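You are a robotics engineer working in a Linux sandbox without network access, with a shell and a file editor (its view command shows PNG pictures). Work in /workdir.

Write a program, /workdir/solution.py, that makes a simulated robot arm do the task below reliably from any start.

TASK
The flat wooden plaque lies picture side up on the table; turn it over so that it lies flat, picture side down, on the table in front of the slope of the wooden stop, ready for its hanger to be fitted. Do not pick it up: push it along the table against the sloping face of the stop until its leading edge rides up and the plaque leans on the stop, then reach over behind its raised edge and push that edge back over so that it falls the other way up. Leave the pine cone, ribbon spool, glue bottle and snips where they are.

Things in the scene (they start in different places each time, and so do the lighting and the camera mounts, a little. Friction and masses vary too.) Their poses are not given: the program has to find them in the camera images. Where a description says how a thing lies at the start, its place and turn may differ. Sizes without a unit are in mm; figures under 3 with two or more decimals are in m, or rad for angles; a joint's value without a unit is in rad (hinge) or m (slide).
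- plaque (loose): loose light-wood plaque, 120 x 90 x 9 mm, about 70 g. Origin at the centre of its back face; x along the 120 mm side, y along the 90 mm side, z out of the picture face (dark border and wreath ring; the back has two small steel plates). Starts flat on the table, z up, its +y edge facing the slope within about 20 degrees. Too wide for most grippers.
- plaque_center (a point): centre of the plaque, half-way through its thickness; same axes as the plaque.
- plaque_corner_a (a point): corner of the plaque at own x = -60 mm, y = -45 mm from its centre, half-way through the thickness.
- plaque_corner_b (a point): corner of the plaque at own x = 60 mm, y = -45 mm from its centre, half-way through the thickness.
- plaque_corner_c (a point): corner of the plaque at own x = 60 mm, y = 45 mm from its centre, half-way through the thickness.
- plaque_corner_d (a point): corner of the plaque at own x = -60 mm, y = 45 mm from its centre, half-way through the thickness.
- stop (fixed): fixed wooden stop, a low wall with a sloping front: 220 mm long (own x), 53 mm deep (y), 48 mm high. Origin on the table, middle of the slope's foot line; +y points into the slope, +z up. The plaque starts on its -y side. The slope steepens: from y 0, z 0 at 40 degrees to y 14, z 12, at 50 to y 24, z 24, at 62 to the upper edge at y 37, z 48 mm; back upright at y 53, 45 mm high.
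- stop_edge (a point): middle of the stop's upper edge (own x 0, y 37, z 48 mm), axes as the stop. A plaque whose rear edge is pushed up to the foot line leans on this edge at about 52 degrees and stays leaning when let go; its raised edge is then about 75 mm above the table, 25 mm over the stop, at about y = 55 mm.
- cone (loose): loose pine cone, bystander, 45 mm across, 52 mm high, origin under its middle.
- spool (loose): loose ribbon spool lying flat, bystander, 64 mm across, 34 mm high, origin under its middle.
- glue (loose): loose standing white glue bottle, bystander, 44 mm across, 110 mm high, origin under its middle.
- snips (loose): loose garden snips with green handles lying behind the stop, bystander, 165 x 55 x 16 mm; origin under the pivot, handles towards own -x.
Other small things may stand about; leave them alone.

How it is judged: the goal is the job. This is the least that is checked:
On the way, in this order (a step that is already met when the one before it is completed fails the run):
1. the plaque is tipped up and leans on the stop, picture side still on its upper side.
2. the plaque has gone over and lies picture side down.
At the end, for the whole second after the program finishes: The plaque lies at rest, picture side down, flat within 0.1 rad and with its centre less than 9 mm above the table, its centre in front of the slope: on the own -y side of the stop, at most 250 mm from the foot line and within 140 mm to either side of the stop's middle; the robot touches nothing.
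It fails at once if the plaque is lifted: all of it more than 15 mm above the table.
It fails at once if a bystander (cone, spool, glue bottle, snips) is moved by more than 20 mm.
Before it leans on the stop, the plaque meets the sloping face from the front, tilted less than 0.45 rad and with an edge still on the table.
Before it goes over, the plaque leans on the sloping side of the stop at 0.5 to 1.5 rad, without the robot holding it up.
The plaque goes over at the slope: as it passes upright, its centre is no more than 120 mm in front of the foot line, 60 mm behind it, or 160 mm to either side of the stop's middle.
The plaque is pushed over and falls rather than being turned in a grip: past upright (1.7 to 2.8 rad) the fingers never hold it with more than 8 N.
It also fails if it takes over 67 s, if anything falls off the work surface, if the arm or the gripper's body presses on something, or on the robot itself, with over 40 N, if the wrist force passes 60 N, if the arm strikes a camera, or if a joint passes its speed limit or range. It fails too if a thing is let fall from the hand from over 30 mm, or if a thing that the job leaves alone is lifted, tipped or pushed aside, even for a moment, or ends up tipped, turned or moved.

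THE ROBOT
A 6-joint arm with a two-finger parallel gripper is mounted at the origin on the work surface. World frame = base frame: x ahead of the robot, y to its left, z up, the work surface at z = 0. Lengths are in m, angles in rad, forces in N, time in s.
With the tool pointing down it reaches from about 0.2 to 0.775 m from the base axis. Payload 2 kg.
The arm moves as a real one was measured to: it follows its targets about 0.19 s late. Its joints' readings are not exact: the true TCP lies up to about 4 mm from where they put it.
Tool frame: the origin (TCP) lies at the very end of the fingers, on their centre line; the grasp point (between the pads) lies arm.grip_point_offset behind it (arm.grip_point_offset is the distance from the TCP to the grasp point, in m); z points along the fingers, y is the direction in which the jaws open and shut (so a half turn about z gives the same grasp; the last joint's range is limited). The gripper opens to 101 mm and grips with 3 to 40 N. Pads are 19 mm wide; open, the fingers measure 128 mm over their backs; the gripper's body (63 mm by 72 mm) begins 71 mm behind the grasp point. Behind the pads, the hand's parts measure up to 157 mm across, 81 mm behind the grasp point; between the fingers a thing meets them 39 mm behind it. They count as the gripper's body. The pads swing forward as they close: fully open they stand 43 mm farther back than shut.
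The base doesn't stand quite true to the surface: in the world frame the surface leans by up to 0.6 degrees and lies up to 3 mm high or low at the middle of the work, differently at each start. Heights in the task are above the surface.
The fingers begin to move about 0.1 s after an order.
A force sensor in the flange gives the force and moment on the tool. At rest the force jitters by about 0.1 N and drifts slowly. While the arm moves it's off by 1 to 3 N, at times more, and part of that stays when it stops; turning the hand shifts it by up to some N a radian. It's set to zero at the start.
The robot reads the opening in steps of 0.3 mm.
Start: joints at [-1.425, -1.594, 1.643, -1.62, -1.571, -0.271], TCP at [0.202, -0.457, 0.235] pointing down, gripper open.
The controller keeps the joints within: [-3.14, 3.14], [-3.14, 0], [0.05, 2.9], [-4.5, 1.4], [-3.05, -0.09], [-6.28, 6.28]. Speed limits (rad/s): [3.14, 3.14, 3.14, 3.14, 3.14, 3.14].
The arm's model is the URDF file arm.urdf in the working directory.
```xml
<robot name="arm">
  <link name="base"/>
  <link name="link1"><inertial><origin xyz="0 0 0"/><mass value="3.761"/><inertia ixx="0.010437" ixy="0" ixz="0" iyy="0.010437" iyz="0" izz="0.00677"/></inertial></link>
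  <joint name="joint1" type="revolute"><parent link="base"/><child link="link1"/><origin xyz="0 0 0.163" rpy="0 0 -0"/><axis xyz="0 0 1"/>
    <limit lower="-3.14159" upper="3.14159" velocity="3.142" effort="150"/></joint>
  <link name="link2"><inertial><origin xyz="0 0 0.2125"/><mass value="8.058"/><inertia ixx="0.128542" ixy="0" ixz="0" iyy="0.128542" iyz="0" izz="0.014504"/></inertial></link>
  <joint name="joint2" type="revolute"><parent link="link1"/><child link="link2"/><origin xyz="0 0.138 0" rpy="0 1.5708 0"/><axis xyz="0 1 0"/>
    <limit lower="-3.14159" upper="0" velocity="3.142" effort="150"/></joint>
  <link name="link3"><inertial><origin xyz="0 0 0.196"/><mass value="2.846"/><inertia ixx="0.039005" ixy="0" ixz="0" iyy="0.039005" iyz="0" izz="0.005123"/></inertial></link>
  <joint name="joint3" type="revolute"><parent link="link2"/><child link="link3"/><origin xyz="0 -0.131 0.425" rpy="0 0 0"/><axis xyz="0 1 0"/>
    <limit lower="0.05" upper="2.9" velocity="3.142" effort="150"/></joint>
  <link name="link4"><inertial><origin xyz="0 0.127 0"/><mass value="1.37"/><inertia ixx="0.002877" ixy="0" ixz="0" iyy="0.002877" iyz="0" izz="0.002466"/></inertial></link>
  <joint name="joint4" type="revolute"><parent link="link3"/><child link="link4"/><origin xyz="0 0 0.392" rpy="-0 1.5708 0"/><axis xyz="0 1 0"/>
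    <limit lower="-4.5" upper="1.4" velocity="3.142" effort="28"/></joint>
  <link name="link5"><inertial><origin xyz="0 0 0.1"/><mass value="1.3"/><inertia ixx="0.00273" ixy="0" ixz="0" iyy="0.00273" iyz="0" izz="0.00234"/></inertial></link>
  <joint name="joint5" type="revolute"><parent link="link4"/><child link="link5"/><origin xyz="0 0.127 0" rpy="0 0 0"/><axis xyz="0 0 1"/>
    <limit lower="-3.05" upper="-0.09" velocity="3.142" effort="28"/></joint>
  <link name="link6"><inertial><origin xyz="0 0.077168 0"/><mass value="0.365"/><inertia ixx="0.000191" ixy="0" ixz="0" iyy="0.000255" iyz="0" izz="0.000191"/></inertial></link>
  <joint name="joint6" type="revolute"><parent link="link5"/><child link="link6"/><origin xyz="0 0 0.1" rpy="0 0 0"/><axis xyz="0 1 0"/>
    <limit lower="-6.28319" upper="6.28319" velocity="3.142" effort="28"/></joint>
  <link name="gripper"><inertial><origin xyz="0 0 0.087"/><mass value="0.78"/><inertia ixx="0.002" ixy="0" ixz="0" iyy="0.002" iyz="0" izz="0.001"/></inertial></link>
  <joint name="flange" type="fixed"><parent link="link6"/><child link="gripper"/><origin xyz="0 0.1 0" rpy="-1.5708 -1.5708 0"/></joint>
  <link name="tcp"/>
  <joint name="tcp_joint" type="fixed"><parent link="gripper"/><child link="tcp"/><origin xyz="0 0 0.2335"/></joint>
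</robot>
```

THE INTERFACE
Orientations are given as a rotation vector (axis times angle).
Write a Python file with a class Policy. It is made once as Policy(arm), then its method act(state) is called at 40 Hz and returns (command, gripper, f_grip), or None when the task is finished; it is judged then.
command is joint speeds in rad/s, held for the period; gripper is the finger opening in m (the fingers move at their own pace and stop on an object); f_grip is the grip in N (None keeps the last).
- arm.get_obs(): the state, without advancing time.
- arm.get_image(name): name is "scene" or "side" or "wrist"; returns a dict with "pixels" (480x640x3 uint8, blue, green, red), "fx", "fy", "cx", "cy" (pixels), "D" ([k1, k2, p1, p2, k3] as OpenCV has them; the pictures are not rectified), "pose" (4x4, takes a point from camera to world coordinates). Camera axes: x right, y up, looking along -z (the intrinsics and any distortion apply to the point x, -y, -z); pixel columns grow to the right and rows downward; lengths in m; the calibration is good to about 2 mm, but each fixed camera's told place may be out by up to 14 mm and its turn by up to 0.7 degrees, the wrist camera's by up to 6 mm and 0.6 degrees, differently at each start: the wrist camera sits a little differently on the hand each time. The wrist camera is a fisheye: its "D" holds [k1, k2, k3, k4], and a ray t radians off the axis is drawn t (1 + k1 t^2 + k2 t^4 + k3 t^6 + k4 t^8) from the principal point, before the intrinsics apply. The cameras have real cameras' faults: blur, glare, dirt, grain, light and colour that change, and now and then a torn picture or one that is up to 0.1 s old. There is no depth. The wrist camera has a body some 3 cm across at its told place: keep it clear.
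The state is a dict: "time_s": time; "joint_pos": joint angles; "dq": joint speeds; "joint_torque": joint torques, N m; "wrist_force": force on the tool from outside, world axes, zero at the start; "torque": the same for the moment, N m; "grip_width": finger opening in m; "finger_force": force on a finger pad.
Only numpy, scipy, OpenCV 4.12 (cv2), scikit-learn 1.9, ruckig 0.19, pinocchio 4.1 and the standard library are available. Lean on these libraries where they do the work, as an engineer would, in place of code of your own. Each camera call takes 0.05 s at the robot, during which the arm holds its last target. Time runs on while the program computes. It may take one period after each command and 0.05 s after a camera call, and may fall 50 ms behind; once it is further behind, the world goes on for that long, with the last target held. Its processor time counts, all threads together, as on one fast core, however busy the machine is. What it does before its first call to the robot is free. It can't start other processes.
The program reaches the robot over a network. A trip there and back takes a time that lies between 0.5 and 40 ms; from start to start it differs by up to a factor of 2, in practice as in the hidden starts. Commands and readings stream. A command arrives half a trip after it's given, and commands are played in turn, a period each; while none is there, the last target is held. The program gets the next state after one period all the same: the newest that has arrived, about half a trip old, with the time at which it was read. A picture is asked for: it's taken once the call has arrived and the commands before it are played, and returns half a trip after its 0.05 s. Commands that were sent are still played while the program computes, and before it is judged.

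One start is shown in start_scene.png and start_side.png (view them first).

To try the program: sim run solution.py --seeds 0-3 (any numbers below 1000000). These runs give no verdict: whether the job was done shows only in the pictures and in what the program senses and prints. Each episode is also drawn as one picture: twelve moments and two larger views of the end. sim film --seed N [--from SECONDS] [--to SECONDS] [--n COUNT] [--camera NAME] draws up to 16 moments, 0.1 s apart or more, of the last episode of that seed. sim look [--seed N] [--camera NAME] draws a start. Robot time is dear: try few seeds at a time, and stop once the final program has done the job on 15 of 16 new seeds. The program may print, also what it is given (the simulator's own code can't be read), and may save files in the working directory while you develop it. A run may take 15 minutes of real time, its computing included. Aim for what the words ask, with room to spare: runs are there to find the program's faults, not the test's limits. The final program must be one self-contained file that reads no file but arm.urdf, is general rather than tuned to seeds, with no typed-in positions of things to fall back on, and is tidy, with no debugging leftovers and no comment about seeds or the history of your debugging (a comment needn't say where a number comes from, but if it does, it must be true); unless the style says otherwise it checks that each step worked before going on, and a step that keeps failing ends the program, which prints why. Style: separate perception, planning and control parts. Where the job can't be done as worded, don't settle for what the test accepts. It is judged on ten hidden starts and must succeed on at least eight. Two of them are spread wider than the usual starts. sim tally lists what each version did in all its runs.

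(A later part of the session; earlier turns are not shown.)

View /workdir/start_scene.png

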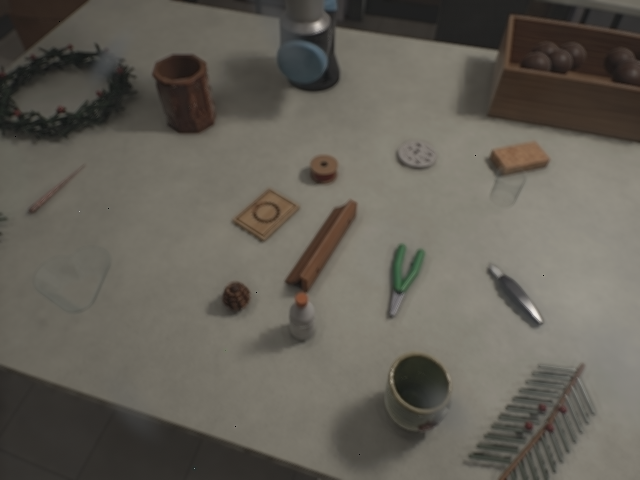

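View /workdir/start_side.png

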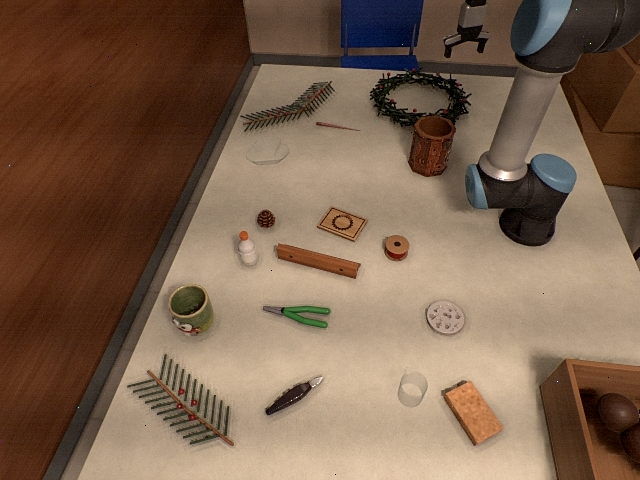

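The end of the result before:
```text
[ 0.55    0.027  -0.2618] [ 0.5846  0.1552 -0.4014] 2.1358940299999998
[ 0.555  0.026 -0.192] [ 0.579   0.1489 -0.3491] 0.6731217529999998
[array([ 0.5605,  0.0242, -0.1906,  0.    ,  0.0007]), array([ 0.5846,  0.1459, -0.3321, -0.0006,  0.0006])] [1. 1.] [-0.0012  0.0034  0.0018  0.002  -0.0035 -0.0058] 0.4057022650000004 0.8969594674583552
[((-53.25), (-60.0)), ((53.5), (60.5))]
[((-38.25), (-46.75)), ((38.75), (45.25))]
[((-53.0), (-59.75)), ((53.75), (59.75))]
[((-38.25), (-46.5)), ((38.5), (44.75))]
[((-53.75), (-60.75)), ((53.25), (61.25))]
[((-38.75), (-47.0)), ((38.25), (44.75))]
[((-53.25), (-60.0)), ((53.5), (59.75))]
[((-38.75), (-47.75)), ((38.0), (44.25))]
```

```bash
cd /workdir; time sim run dev/dbg.py --seeds 0
```

```text
seed 0: ran (38.68 s, 1.38 s of it while the program computed)
  peaks (forces smoothed over 0.04 s; joint_speed as a share of its limit): {'wrist_N': 12.86, 'joint_speed': 0.62}
  printed:
    rough [ 0.55    0.027  -0.2618] [ 0.5846  0.1552 -0.4014] 0.0
    near [ 0.558  0.023 -0.192] [ 0.579   0.1409 -0.3491]
    fine [ 0.5615  0.0216 -0.1861 -0.0003  0.0005] [ 0.5856  0.1417 -0.3259 -0.0005  0.0045] [1. 1.] [-0.0024  0.0069  0.0035 -0.0078 -0.0068 -0.0044] 8.0083
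    touch [(np.float64(-0.02199126452335698), np.float64(-0.01093417722718254)), (np.float64(-0.1933594627210326), np.float64(-0.011853407112530023))] 19.2083
    lean [-0.0018 -0.0004  0.0011] [0.0003 0.9117] 0.9085424289713631 1.0 0.8820305284981592 0.0 29.3583
    flat [ 0.0003 -0.0641  0.    ] [-0.0015 -0.0549  0.0031] [0.0031 0.0002] 1.0 0.039173325135335064 37.1167
    data/run_562782.pkl
seed 0 drawn, picture: /workdir/pics/film_2_0.png
1 run

real	1m2.886s
user	0m0.033s
sys	0m0.008s
```

View /workdir/pics/film_2_0.png

```bash
cd /workdir; sim film --seed 0 --from 22 --to 36 --n 16 --camera scene;  sim film --seed 0 --from 31.5 --to 35.5 --n 16 --camera wrist; python -c "
import pickle,numpy as np,cv2
np.set_printoptions(precision=4,suppress=True,linewidth=200)
rec,L,m,s=pickle.load(open('data/run_562782.pkl','rb'))
W=[r['pixels'] for r in rec if r['name']=='wrist']
cv2.imwrite('m1.png',np.vstack([np.hstack(W[:3]),np.hstack(W[3:6])]))
for r in L[(L[:,0]>12.3)&(L[:,0]<14)][::1]: print(r[0].round(3),r[[3,7]]*1000,r[9:12],r[12])
print()
for r in L[(L[:,0]>19)&(L[:,0]<36)][::12]: print(r[0].round(3),r[1:4]*1000,r[9:12],r[12])
"; python -c "import matplotlib"
```

View /workdir/m1.png

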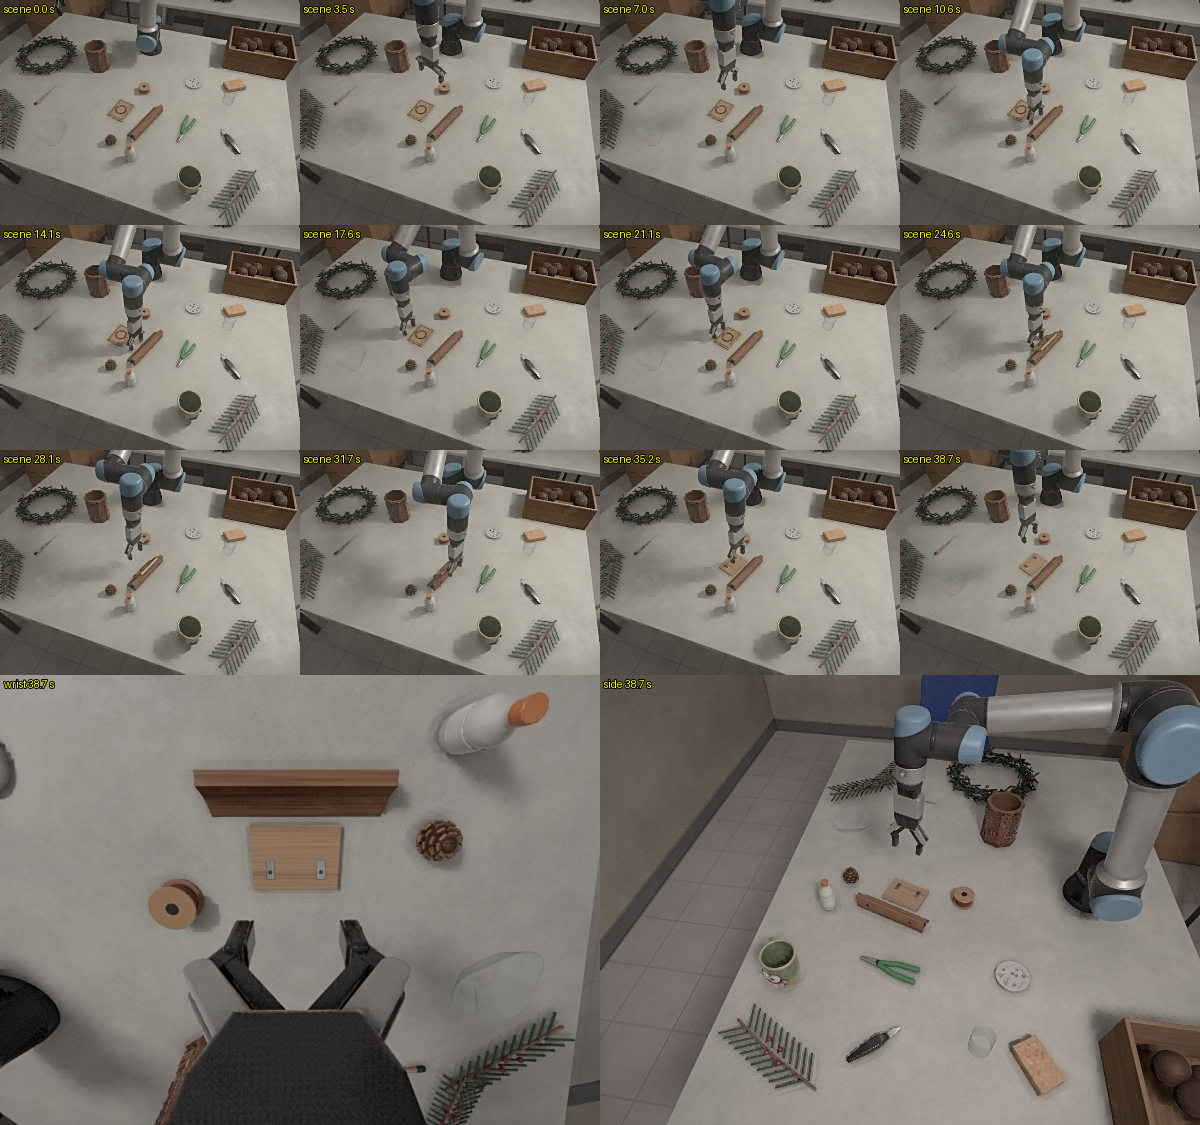

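```text
picture: /workdir/pics/part_0_0.png
picture: /workdir/pics/part_1_0.png
12.308 [-6.388  -7.3241] [ -9.7614 -14.2897   0.1959] 0.060003
12.333 [-6.4904 -7.4241] [ -9.3673 -14.017    0.5518] 0.060003
12.358 [-6.5834 -7.5241] [ -9.504  -14.3469   0.0306] 0.060003
12.383 [-6.6859 -7.6241] [ -9.8719 -14.0505   0.4989] 0.060003
12.408 [-6.78   -7.7241] [-10.1517 -14.2754  -0.0116] 0.060003
12.433 [-6.8863 -7.8241] [ -9.8326 -14.1532   0.154 ] 0.060003
12.458 [-6.9867 -7.9241] [ -9.9347 -14.2512  -0.0098] 0.060003
12.483 [-7.0867 -8.0241] [ -9.1726 -14.3684   0.4856] 0.060003
12.508 [-7.1859 -8.1241] [ -9.1017 -14.0503   0.1423] 0.060003
12.533 [-7.2871 -8.2241] [ -9.1898 -14.0217   0.3055] 0.060003
12.558 [-7.3896 -8.3241] [ -9.4053 -14.2637   0.1819] 0.060003
12.583 [-7.4837 -8.4241] [ -8.9813 -14.2366   0.2192] 0.060003
12.608 [-7.5849 -8.5241] [ -9.1557 -14.3736   0.3089] 0.060003
12.633 [-7.6828 -8.6241] [ -9.5081 -14.1883   0.6277] 0.060003
12.658 [-7.777  -8.7241] [ -8.7774 -14.1815   0.6616] 0.060003
12.683 [-7.8915 -8.8241] [ -9.2589 -14.4438  -0.0024] 0.060003
12.708 [-7.9906 -8.9241] [ -9.0814 -14.3142   0.3016] 0.060003
12.733 [-8.0867 -9.0241] [ -9.6308 -14.2777   0.1761] 0.060003
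12.758 [-8.1859 -9.1241] [ -9.2107 -14.2698   0.5305] 0.060003
12.783 [-8.287  -9.2241] [ -9.1216 -14.0955   0.4471] 0.060003
12.808 [-8.3882 -9.3241] [ -8.624  -13.5078   0.2268] 0.060003
12.833 [-8.4835 -9.4241] [ -8.9059 -14.3558   0.4815] 0.060003
12.858 [-8.5834 -9.5241] [ -9.1253 -14.4789   0.131 ] 0.060003
12.883 [-8.6908 -9.6241] [ -9.0947 -14.3149   0.5152] 0.060003
12.908 [-8.7837 -9.7241] [ -9.208 -14.722   0.294] 0.060003
12.933 [-8.8777 -9.8241] [ -9.3867 -14.4924   0.3345] 0.060003
12.958 [-8.9851 -9.9241] [ -8.8951 -14.8291   0.5928] 0.060003
12.983 [ -9.0862 -10.0241] [ -9.1601 -14.7817   0.5557] 0.060003
13.008 [ -9.1873 -10.1241] [ -8.6689 -14.9806   0.5966] 0.060003
13.033 [ -9.2814 -10.2241] [ -9.0125 -14.7769   0.4649] 0.060003
13.058 [ -9.3875 -10.3241] [ -8.8356 -14.8151   0.2614] 0.060003
13.083 [ -9.4886 -10.4241] [ -8.7998 -14.5683   0.8344] 0.060003
13.108 [ -9.5838 -10.5241] [ -8.9157 -14.479    0.2921] 0.060003
13.133 [ -9.6837 -10.6241] [ -9.2834 -14.5882   0.8039] 0.060003
13.158 [ -9.7839 -10.7241] [ -9.1129 -14.7443   0.4952] 0.060003
13.183 [ -9.885  -10.8241] [ -9.2631 -14.4519   0.4912] 0.060003
13.208 [ -9.9861 -10.9241] [ -9.0915 -14.8507   0.4362] 0.060003
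13.233 [-10.0801 -11.0241] [ -9.1333 -14.6963   0.2948] 0.060003
13.258 [-10.1894 -11.1241] [ -9.243  -15.0007   0.1346] 0.060003
13.283 [-10.2834 -11.2241] [ -9.5509 -15.417    0.2563] 0.060003
13.308 [-10.3812 -11.3241] [ -9.4607 -15.103    0.1569] 0.060003
13.333 [-10.4835 -11.4241] [-10.0503 -14.9645   0.1661] 0.060003
13.358 [-10.5916 -11.5241] [ -9.9218 -14.8304   0.3734] 0.060003
13.383 [-10.6855 -11.6241] [ -9.6679 -14.8393   0.0805] 0.060003
13.408 [-10.7916 -11.7241] [-10.1421 -15.0085   0.4733] 0.060003
13.433 [-10.8602 -11.8241] [-11.0293 -14.6477   3.2946] 0.060003
13.458 [-10.9026 -11.9241] [-11.6584 -14.7825   4.4755] 0.060003
13.483 [-10.9342 -11.9136] [-12.335  -14.7238   5.9995] 0.060003
13.508 [-10.9516 -11.8408] [-12.7134 -14.9621   7.5854] 0.060003
13.533 [-10.9811 -11.6429] [-13.1536 -14.892    8.7627] 0.060003
13.558 [-11.0009 -11.2867] [-13.9566 -15.3666  10.4214] 0.060003
13.583 [-11.0245 -10.8203] [-14.2197 -15.1559  11.5533] 0.060003
13.608 [-11.0396 -10.3063] [-14.4124 -15.2077  12.2943] 0.060003
13.633 [-11.0365  -9.807 ] [-14.5876 -15.4176  12.2578] 0.060003
13.658 [-11.0127  -9.3851] [-13.9997 -15.5781  11.0649] 0.060003
13.683 [-10.9852  -9.102 ] [-13.2234 -15.0471   8.6811] 0.060003
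13.708 [-10.933   -8.9712] [-12.2552 -15.2799   5.6376] 0.060003
13.733 [-10.8649  -8.9357] [-11.0007 -14.7401   2.6953] 0.060003
13.758 [-10.76    -8.9342] [ -9.7458 -14.5995  -0.0985] 0.060003
13.783 [-10.5937  -8.9238] [ -9.6364 -14.2395   0.2552] 0.060003
13.808 [-10.3734  -8.8508] [-10.0979 -14.5822   0.3497] 0.060003
13.833 [-10.1399  -8.6529] [-10.15   -14.8014   0.0774] 0.060003
13.858 [-9.9187 -8.2675] [-10.0245 -14.6885   0.4062] 0.060003
13.883 [-9.7132 -7.6321] [ -9.6983 -14.1413   0.126 ] 0.060003
13.908 [-9.5504 -6.6842] [ -9.9338 -14.2242   0.6547] 0.060003
13.933 [-9.3911 -5.3654] [-10.0482 -14.1996   0.3927] 0.060003
13.958 [-9.2353 -3.6838] [-10.8161 -14.2726   0.6447] 0.060003
13.983 [-9.0458 -1.7003] [-10.152  -14.2083   0.4526] 0.060003

19.008 [548.2279 -49.7222 -11.9762] [-12.474  -14.9075  11.6302] 0.060003
19.308 [548.1689 -49.705  -10.6271] [ -8.8484 -15.6226  -0.4499] 0.060003
19.608 [548.1705 -49.7013  -9.8852] [ -8.3844 -15.3516  -0.5245] 0.060003
19.908 [548.4272 -48.0667  -9.8417] [ -8.4498 -16.0774   0.1206] 0.060003
20.208 [550.671  -35.8961  -9.7733] [ -9.0916 -16.0536  -0.2745] 0.060003
20.508 [551.3585 -21.8805  -9.7008] [ -8.6298 -16.299   -0.513 ] 0.060003
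20.808 [551.3481  -7.9155  -9.6201] [-10.045  -16.5031   0.0286] 0.060003
21.108 [551.2921   6.0688  -9.5599] [ -8.9278 -15.9568   0.2012] 0.060003
21.408 [551.2479  20.0552  -9.4902] [ -9.1492 -14.704    0.1128] 0.060003
21.708 [551.2225  33.8865  -9.4215] [ -9.7556 -15.2545  -0.5005] 0.060003
22.008 [551.3941  40.0788  -9.3937] [ -9.8888 -15.172    0.1816] 0.060003
22.308 [553.6327  47.0316  -9.37  ] [ -9.8663 -16.284   -0.0401] 0.060003
22.608 [556.4814  55.5286  -9.3351] [-10.8327 -16.2388  -0.3427] 0.060003
22.908 [559.3359  64.0173  -9.3176] [-10.3062 -16.0558  -0.2635] 0.060003
23.208 [562.1582  72.4448  -9.3216] [-10.696  -16.1288  -0.6343] 0.060003
23.508 [565.0719  81.0963  -9.2634] [-10.0397 -15.7328  -0.8163] 0.060003
23.808 [567.9951  89.6881  -9.1847] [ -9.5485 -15.0607  -0.4984] 0.060003
24.108 [570.9028  98.2334  -9.1124] [ -9.605  -15.0629  -0.1959] 0.060003
24.408 [573.7703 106.7584  -9.0779] [-10.2253 -15.5712  -0.1784] 0.060003
24.708 [576.6502 115.2758  -9.0343] [-10.4326 -15.6738  -0.7395] 0.060003
25.008 [579.1721 122.7677  -8.9967] [ -9.8155 -15.8321  -0.4985] 0.060003
25.308 [579.5434 123.7218  -9.0144] [-10.876  -18.3772   0.1506] 0.060003
25.608 [579.5588 123.735   -9.0055] [-10.9463 -18.5213  -0.0776] 0.060003
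25.908 [579.548  123.7392  -9.0117] [-11.2887 -18.5345   0.0523] 0.060003
26.283 [579.5204 123.5788  -8.9881] [-10.6381 -17.3848  -0.6341] 0.060003
26.583 [578.2665 119.9835  -8.4061] [ -9.9998 -14.7891  -0.3972] 0.060003
26.883 [576.3858 114.4227  -7.722 ] [-10.0786 -14.7206  -0.2707] 0.060003
27.183 [574.7238 109.4677  -7.0932] [ -9.0352 -14.1435  -0.1861] 0.060003
27.483 [574.248  108.6214   2.8444] [ -9.6465 -14.3833  -0.8315] 0.060003
27.783 [574.8615 108.5736  50.8158] [ -9.8776 -13.8138   0.6331] 0.060003
28.083 [574.7228 108.5826  84.9493] [ -8.802  -14.8373  -0.0608] 0.060003
28.383 [573.8477 107.2914  94.2819] [ -8.7019 -14.6567  -1.1762] 0.060003
28.683 [571.5232  99.2221 129.1337] [ -9.4617 -14.1748   0.0725] 0.060003
28.983 [569.8667  94.7456 148.4585] [ -9.2601 -14.9028  -0.5453] 0.060003
29.283 [569.6284  94.3945 149.9344] [ -9.3808 -15.2022  -0.941 ] 0.060003
29.667 [569.7345  94.7535 149.8625] [ -9.194  -15.1195  -1.1203] 0.060003
29.967 [576.4801 114.6485 141.6593] [ -9.3581 -14.885    0.2118] 0.060003
30.267 [594.9531 171.0196 118.1656] [ -8.9344 -14.2585  -0.0058] 0.060003
30.567 [607.1006 210.5128 101.6073] [ -9.5791 -15.164   -0.1647] 0.060003
30.867 [609.0111 216.3212  96.7081] [ -9.7408 -15.0089   1.0986] 0.060003
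31.167 [609.0741 216.6011  81.2778] [ -9.2648 -14.4318  -0.0091] 0.060003
31.467 [609.0737 216.6128  63.3973] [-10.2838 -13.9615   0.4603] 0.060003
31.767 [609.0443 216.6048  46.5666] [ -9.4141 -13.7081  -0.2949] 0.060003
32.067 [608.3551 214.6713  42.2589] [ -9.3187 -14.167    0.1331] 0.060003
32.367 [605.4328 205.9832  42.6189] [ -9.8793 -13.848    0.2758] 0.060003
32.667 [602.6168 197.5934  47.6048] [ -9.0696 -14.3126  -0.2083] 0.060003
32.967 [599.8524 189.4358  53.5974] [ -9.4325 -14.384   -0.3487] 0.060003
33.267 [596.9563 180.8524  58.8934] [ -8.5037 -14.1014  -0.5132] 0.060003
33.567 [593.9002 171.8034  63.2265] [ -9.081  -14.3321  -0.4559] 0.060003
33.867 [590.7212 162.3682  66.5163] [ -9.7658 -14.4441   0.635 ] 0.060003
34.167 [587.4367 152.6464  68.6558] [ -9.5103 -14.29    -0.3039] 0.060003
34.467 [584.0737 142.7331  69.0527] [ -9.136  -14.243   -0.0887] 0.060003
34.767 [580.7143 132.7863  69.0741] [ -9.1543 -14.334   -0.4222] 0.060003
35.067 [577.4965 123.2819  69.0695] [ -9.2848 -14.4545  -0.6116] 0.060003
35.367 [576.6288 120.7393  69.0744] [ -9.3485 -14.2761   0.0545] 0.060003
35.667 [576.5812 120.6027  69.0775] [ -9.5856 -14.7694   0.0088] 0.060003
35.967 [575.55   117.5366  78.4232] [ -9.0115 -14.4627  -0.6643] 0.060003
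Traceback (most recent call last):
  File "<string>", line 1, in <module>
    import matplotlib
ModuleNotFoundError: No module named 'matplotlib'
```

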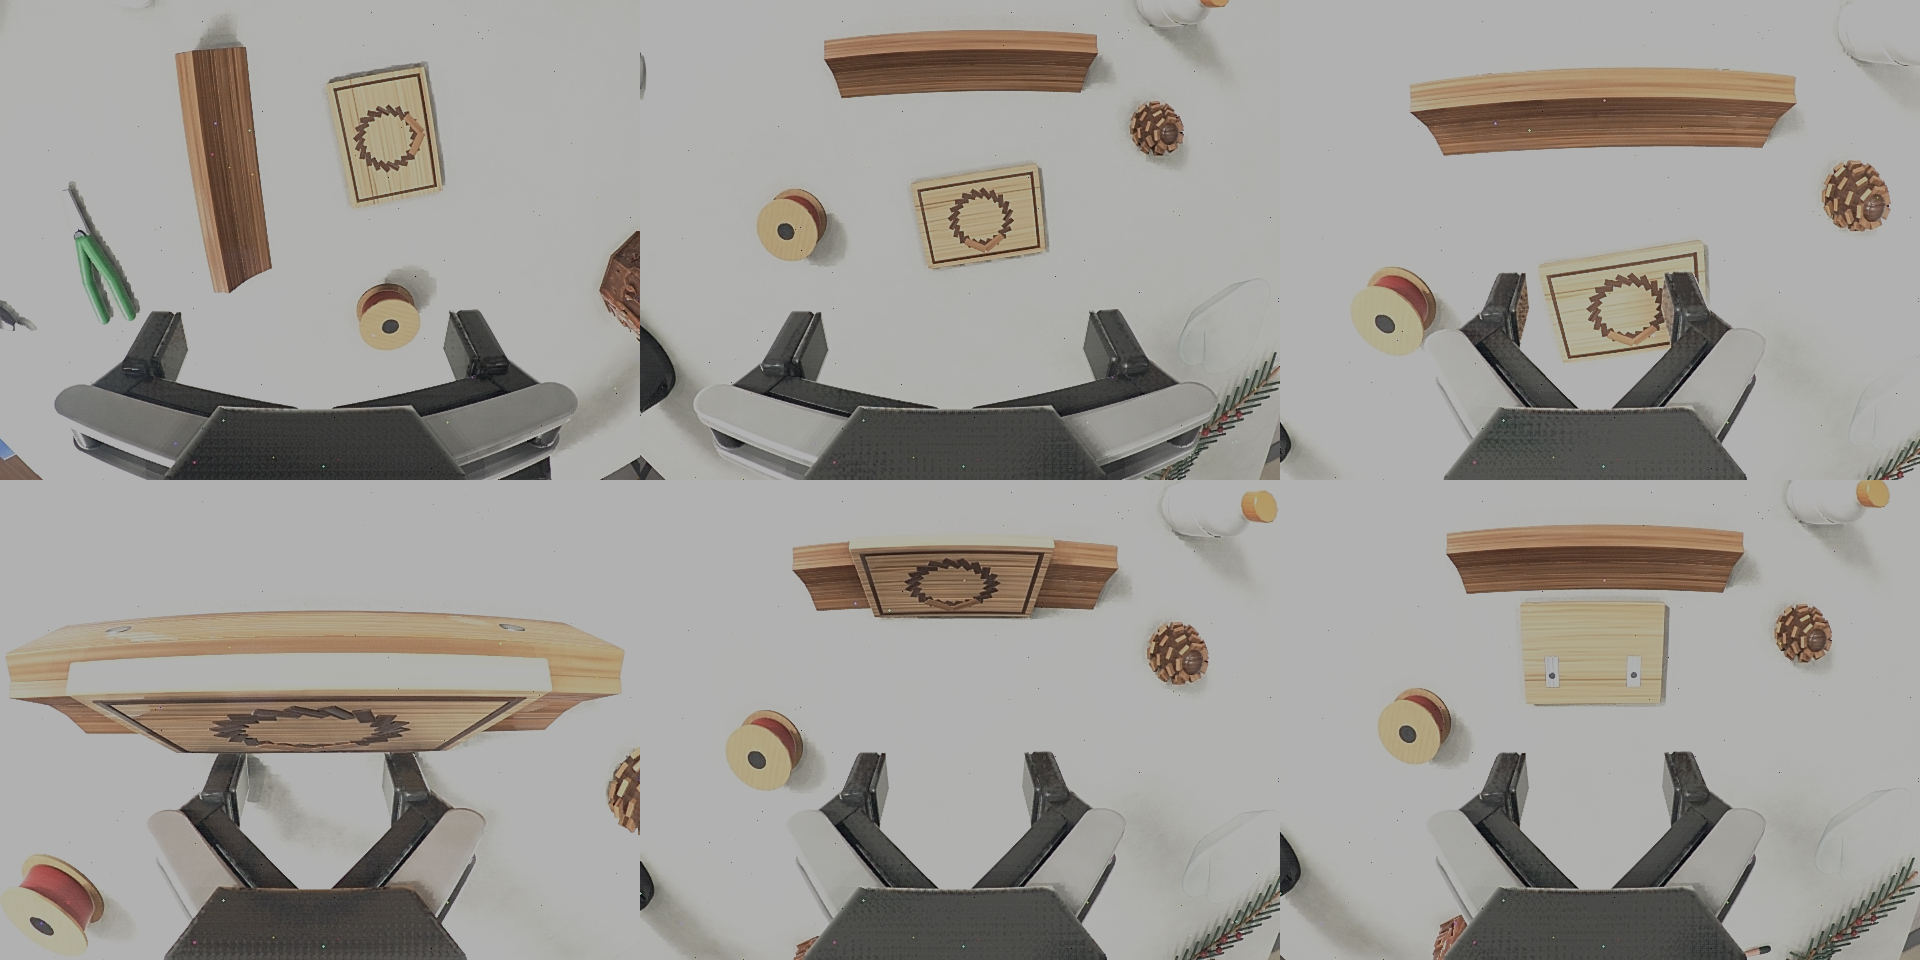

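View /workdir/pics/part_0_0.png

View /workdir/pics/part_1_0.png

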